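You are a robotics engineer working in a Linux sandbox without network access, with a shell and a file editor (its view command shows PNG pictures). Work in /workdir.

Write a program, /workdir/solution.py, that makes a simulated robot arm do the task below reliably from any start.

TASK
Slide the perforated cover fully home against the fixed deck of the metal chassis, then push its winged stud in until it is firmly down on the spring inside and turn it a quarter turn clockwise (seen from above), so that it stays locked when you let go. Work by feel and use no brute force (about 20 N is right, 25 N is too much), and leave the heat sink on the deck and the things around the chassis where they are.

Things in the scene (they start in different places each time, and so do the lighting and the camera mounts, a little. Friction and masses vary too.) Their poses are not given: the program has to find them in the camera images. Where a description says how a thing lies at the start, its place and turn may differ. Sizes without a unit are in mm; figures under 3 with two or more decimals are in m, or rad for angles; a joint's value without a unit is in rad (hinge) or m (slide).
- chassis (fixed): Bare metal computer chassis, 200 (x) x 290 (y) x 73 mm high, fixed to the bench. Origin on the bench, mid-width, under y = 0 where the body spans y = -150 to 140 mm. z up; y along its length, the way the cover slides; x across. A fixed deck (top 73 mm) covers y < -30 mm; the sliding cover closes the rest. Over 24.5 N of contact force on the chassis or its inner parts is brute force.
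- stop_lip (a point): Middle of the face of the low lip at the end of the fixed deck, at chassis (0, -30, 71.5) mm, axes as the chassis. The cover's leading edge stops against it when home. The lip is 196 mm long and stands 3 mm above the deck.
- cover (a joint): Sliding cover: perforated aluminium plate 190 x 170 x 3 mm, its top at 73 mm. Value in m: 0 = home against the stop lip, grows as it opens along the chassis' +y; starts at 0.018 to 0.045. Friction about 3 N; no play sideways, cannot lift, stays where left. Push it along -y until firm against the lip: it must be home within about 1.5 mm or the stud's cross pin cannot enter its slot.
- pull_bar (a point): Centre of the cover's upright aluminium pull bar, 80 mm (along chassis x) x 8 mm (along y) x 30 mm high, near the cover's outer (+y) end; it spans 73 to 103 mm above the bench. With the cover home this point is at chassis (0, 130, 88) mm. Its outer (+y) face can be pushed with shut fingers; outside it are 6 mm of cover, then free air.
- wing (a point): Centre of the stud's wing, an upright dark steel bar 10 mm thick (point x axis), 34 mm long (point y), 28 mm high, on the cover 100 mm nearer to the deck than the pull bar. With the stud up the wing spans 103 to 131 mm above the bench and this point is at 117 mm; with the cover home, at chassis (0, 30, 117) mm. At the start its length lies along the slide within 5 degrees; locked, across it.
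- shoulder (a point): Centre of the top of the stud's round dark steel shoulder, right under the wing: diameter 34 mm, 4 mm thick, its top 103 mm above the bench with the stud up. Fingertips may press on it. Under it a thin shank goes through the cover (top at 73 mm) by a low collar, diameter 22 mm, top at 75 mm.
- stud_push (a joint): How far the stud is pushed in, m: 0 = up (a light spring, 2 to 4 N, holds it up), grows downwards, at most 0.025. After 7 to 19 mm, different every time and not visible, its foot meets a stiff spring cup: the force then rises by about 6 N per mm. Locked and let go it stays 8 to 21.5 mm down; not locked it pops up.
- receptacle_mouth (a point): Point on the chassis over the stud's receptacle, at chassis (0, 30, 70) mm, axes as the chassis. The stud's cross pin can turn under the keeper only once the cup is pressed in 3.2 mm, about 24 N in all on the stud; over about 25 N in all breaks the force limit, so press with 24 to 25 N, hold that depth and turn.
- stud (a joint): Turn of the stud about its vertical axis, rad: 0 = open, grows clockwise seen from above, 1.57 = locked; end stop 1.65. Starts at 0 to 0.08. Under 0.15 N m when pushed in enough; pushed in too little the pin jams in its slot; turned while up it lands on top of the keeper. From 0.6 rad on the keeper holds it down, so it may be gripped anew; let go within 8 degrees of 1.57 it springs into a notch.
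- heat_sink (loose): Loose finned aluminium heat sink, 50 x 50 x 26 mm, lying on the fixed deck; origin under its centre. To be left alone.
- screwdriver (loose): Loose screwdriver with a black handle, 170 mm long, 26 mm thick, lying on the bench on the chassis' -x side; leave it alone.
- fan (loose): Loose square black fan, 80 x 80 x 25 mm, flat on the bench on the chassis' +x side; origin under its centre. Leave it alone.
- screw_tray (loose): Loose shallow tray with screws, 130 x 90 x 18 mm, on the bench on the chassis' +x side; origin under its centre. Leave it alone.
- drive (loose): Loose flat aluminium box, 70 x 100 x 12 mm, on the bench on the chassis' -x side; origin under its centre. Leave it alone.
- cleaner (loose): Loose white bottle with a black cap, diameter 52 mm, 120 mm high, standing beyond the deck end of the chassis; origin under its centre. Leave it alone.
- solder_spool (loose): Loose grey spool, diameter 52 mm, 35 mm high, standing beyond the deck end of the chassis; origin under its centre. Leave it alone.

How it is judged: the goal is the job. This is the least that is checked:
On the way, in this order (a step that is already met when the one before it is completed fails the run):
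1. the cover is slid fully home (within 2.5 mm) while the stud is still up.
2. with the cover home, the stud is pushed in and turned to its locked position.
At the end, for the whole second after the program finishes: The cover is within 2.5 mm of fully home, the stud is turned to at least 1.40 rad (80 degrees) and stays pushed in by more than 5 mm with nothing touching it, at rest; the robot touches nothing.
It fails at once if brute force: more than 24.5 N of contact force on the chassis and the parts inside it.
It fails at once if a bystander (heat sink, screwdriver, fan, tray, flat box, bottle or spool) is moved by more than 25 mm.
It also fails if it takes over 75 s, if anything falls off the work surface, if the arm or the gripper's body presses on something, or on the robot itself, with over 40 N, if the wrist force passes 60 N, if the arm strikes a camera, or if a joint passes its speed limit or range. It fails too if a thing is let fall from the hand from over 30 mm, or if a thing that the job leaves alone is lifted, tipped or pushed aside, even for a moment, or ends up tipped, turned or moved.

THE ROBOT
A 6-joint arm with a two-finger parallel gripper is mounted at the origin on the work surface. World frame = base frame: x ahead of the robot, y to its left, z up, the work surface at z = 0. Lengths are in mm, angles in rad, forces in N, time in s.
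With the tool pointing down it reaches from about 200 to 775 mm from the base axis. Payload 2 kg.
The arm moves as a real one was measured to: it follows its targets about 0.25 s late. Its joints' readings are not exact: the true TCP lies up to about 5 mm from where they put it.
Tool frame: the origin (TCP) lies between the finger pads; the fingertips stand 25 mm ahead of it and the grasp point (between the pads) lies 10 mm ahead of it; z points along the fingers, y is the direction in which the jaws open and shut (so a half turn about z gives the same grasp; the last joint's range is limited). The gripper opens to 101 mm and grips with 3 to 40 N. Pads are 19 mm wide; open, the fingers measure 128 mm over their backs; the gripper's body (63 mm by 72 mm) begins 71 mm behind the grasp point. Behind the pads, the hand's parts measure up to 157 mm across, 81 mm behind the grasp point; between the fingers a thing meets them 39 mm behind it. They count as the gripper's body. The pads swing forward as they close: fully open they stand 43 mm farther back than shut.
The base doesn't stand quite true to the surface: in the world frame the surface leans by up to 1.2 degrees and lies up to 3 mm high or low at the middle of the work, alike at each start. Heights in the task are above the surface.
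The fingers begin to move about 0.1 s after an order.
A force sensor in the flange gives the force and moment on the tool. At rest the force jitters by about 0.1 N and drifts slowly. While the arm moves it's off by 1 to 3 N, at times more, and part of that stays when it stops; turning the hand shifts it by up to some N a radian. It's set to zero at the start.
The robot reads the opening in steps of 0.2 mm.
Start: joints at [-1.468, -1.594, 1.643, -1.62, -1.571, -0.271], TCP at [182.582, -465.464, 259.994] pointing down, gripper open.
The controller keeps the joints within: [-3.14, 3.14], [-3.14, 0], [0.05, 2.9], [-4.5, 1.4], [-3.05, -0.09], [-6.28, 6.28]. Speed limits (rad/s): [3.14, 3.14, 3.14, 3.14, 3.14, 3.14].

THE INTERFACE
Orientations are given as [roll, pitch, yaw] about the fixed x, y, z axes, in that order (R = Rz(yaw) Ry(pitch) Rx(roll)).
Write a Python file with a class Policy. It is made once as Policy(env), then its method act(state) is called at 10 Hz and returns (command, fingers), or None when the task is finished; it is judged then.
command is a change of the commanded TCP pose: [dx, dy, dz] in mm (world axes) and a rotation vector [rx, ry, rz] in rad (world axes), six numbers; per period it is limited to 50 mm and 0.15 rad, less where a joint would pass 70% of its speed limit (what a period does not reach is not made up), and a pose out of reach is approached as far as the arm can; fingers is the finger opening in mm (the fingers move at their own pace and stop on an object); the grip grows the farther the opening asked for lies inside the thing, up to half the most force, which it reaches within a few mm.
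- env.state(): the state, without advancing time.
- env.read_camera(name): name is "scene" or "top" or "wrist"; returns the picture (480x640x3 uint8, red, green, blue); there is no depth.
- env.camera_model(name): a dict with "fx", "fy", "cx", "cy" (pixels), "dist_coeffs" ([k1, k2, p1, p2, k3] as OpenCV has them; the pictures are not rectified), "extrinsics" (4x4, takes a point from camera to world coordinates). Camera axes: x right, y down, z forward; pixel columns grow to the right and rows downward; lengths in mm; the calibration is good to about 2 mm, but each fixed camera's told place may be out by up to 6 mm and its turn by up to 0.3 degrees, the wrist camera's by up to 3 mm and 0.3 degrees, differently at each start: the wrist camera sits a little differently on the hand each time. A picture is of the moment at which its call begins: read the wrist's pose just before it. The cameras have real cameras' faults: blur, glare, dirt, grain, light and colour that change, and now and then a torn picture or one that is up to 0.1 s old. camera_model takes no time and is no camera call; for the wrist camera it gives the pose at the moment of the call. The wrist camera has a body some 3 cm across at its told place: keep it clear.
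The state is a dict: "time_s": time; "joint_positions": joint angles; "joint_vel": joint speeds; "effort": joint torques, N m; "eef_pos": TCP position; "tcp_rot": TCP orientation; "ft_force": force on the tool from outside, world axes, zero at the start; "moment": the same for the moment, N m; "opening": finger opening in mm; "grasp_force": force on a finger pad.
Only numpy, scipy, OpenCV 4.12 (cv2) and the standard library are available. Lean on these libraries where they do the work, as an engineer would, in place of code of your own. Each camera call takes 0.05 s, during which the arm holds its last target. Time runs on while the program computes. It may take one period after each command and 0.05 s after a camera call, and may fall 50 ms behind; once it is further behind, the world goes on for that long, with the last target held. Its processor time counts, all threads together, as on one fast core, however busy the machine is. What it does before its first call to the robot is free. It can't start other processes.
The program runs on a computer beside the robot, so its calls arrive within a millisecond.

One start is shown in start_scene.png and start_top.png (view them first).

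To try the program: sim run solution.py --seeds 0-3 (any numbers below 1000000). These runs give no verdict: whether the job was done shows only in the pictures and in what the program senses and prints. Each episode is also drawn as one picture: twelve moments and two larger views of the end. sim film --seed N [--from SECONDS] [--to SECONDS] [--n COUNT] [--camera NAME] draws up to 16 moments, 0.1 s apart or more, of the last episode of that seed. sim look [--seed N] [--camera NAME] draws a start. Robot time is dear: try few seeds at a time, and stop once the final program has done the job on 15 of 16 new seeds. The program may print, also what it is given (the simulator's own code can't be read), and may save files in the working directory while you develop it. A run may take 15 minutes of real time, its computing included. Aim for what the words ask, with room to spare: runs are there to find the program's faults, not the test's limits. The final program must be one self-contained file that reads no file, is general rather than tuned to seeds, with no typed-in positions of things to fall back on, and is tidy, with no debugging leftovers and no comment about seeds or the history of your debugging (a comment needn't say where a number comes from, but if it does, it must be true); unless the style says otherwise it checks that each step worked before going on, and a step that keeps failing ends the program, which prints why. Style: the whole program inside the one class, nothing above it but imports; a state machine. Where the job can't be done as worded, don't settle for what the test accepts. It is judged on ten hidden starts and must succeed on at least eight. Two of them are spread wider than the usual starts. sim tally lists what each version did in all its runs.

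View /workdir/start_scene.png

View /workdir/start_top.png

```bash
cd /workdir; ls -la; sim --help; sim run --help; sim look --help; sim film --help; nproc; python3 -V
```

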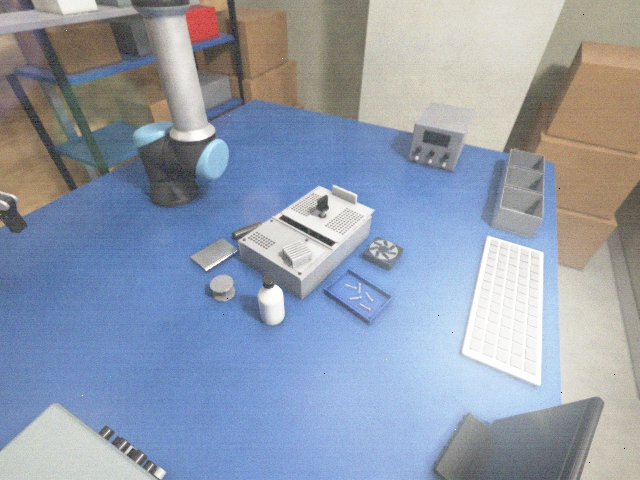

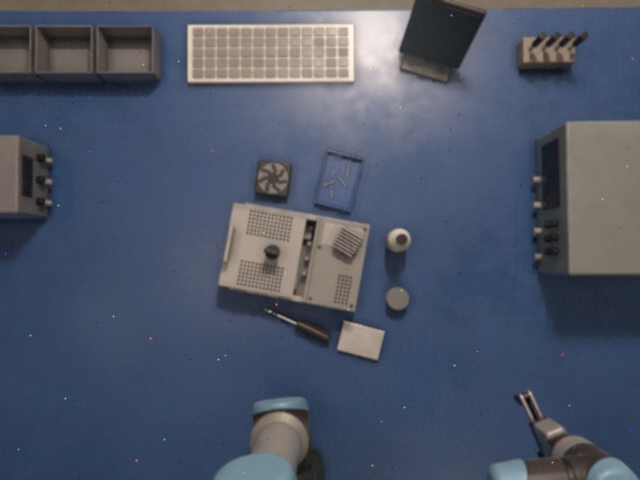

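```text
total 968
drwxr-xr-x  3 agent agent   4096 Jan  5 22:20 .
drwxr-xr-x 23 root  root    4096 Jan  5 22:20 ..
drwxr-xr-x  2 agent agent   4096 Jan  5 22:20 pics
-rw-r--r--  1 agent agent 575180 Jan  1  1970 start_scene.png
-rw-r--r--  1 agent agent 398965 Jan  1  1970 start_top.png
usage: sim [-h] {run,look,film,tally} ...

positional arguments:
  {run,look,film,tally}

options:
  -h, --help            show this help message and exit
usage: sim run [-h] [--seeds SEEDS] [--film] program

positional arguments:
  program

options:
  -h, --help     show this help message and exit
  --seeds SEEDS
  --film
usage: sim look [-h] [--seed SEED] [--camera CAMERA]

options:
  -h, --help       show this help message and exit
  --seed SEED
  --camera CAMERA
usage: sim film [-h] [--seed SEED] [--from START] [--to STOP] [--n N]
                [--camera CAMERA]

options:
  -h, --help       show this help message and exit
  --seed SEED
  --from START
  --to STOP
  --n N
  --camera CAMERA
4
Python 3.13.15
```

```bash
cd /workdir; for s in 0 1 2 3 4 5 6 7 8; do sim look --seed $s --camera top; done; sim look --seed 0 --camera wrist; ls pics; sim tally
```

```text
picture: /workdir/pics/look_1.png
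picture: /workdir/pics/look_2.png
picture: /workdir/pics/look_3.png
picture: /workdir/pics/look_4.png
picture: /workdir/pics/look_5.png
picture: /workdir/pics/look_6.png
picture: /workdir/pics/look_7.png
picture: /workdir/pics/look_8.png
picture: /workdir/pics/look_9.png
picture: /workdir/pics/look_10.png
look_1.png
look_10.png
look_2.png
look_3.png
look_4.png
look_5.png
look_6.png
look_7.png
look_8.png
look_9.png
no runs yet
```

```bash
cd /workdir; python3 -c "
import cv2,numpy as np
I=[cv2.imread(f'pics/look_{i}.png') for i in range(1,10)]
print(I[0].shape)
cv2.imwrite('m.png',np.vstack([np.hstack(I[k:k+3]) for k in (0,3,6)]))"
```

View /workdir/m.png

View /workdir/pics/look_10.png

```text
(480, 640, 3)
```

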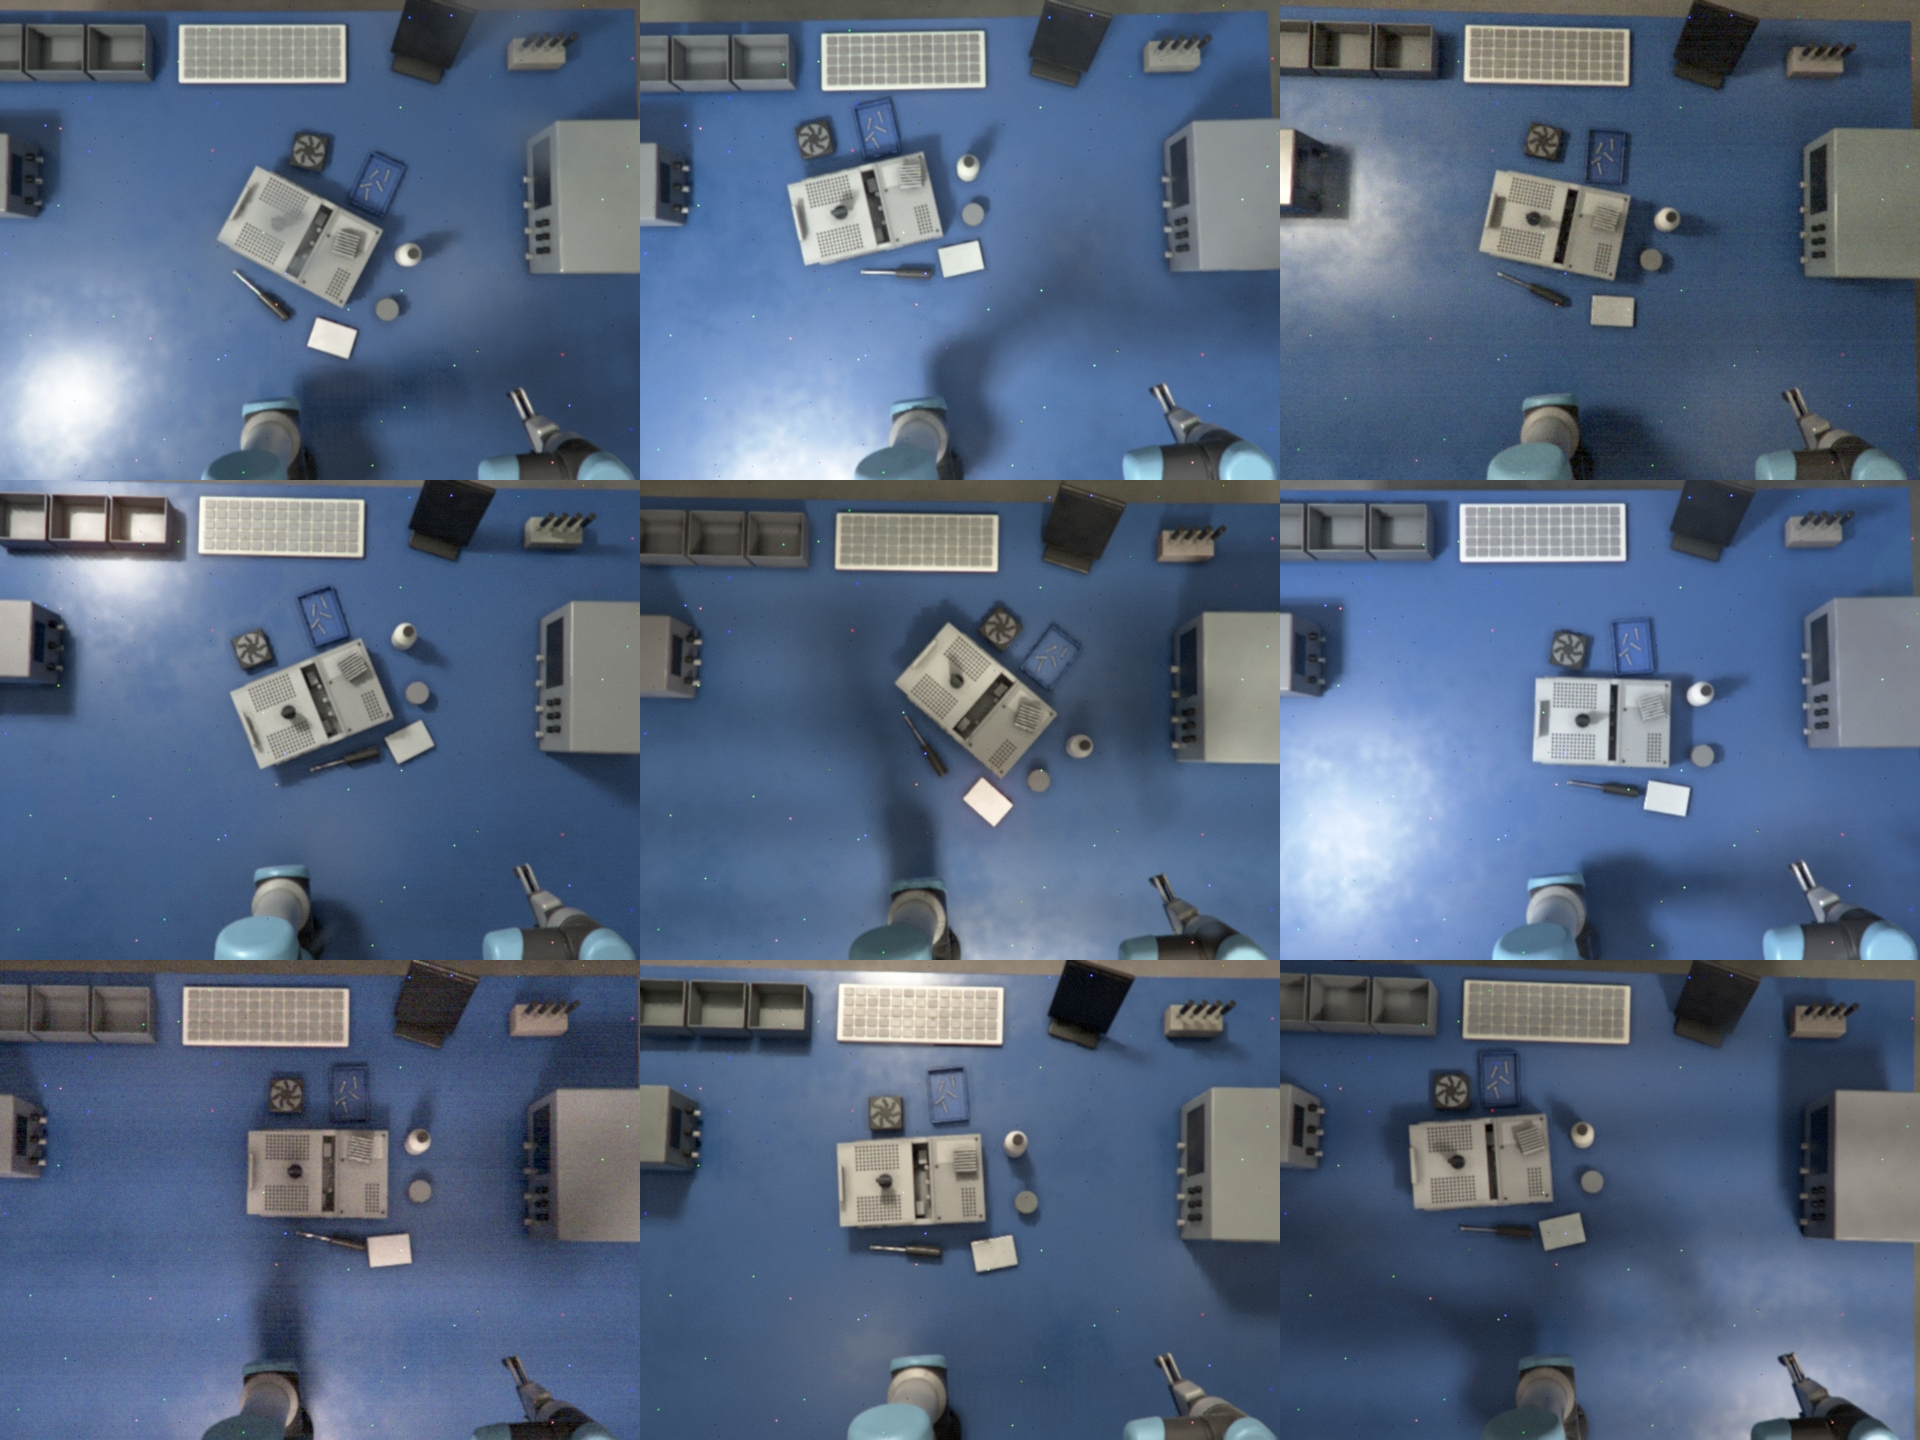

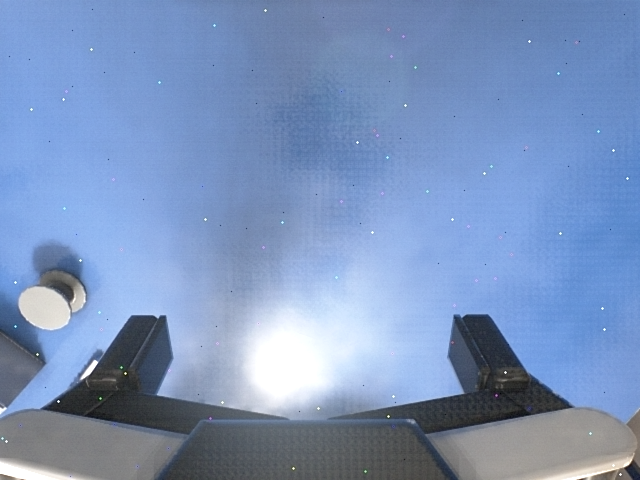

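```bash
cd /workdir; mkdir -p d; cat > p0.py <<'E'
import numpy as np, cv2, pickle
class Policy:
    def __init__(s, env):
        s.env=env
    def act(s, st):
        np.set_printoptions(precision=4,suppress=True)
        print(st)
        D={'st':st}
        for n in ('top','scene','wrist'):
            m=s.env.camera_model(n); print(n,m); D[n]=(m,s.env.read_camera(n))
        pickle.dump(D,open('d/p0.pkl','wb'))
        return None
E
sim run p0.py --seeds 0; ls d pics
```

```text
seed 0: ran (1.45 s)
  peaks (forces smoothed over 0.04 s; joint_speed as a share of its limit): {'wrist_N': 0.02, 'joint_speed': 0.0}
  printed:
    {'time_s': 0.0, 'joint_positions': array([-1.4683, -1.5939,  1.6434, -1.6203, -1.5708, -0.2714]), 'joint_vel': array([ 0.0008, -0.0004, -0.002 , -0.0006, -0.0018, -0.0001]), 'effort': array([  0.4287, -21.7531, -22.4928,  -2.4041,   0.0177,   0.0053]), 'eef_pos': array([ 182.565 , -465.4497,  259.9749]), 'tcp_rot': array([-3.1416,  0.    , -1.197 ]), 'ft_force': array([0., 0., 0.]), 'moment': array([-0.    , -0.0004,  0.0002]), 'grasp_force': 0.0, 'opening': 100.782}
    top {'fx': 612.4, 'fy': 612.4, 'cx': 319.5, 'cy': 236.96666666666667, 'dist_coeffs': array([0.0297, 0.    , 0.    , 0.    , 0.    ]), 'extrinsics': array([[  -0.0073,   -0.9988,    0.0482,  481.7027],
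           [  -0.9999,    0.0069,   -0.0088,  -70.9835],
           [   0.0084,   -0.0482,   -0.9988, 1457.9348],
           [   0.    ,    0.    ,    0.    ,    1.    ]])}
    scene {'fx': 332.13333333333327, 'fy': 332.13333333333327, 'cx': 319.5, 'cy': 239.5, 'dist_coeffs': array([0.0016, 0.    , 0.    , 0.    , 0.    ]), 'extrinsics': array([[   0.8853,    0.3057,   -0.3503,  813.8969],
           [   0.4647,   -0.6076,    0.6441, -582.244 ],
           [  -0.0159,   -0.733 ,   -0.68  ,  629.1466],
           [   0.    ,    0.    ,    0.    ,    1.    ]])}
    wrist {'fx': 435.07, 'fy': 433.92, 'cx': 317.13, 'cy': 243.14, 'dist_coeffs': array([-0.0511,  0.0548, -0.    ,  0.0004, -0.0177]), 'extrinsics': array([[  -0.931 ,   -0.3343,   -0.1464,  213.2657],
           [  -0.3649,    0.8513,    0.377 , -553.1082],
           [  -0.0014,    0.4045,   -0.9146,  409.3157],
           [   0.    ,    0.    ,    0.    ,    1.    ]])}
1 run
d:
p0.pkl

pics:
look_1.png
look_10.png
look_2.png
look_3.png
look_4.png
look_5.png
look_6.png
look_7.png
look_8.png
look_9.png
```

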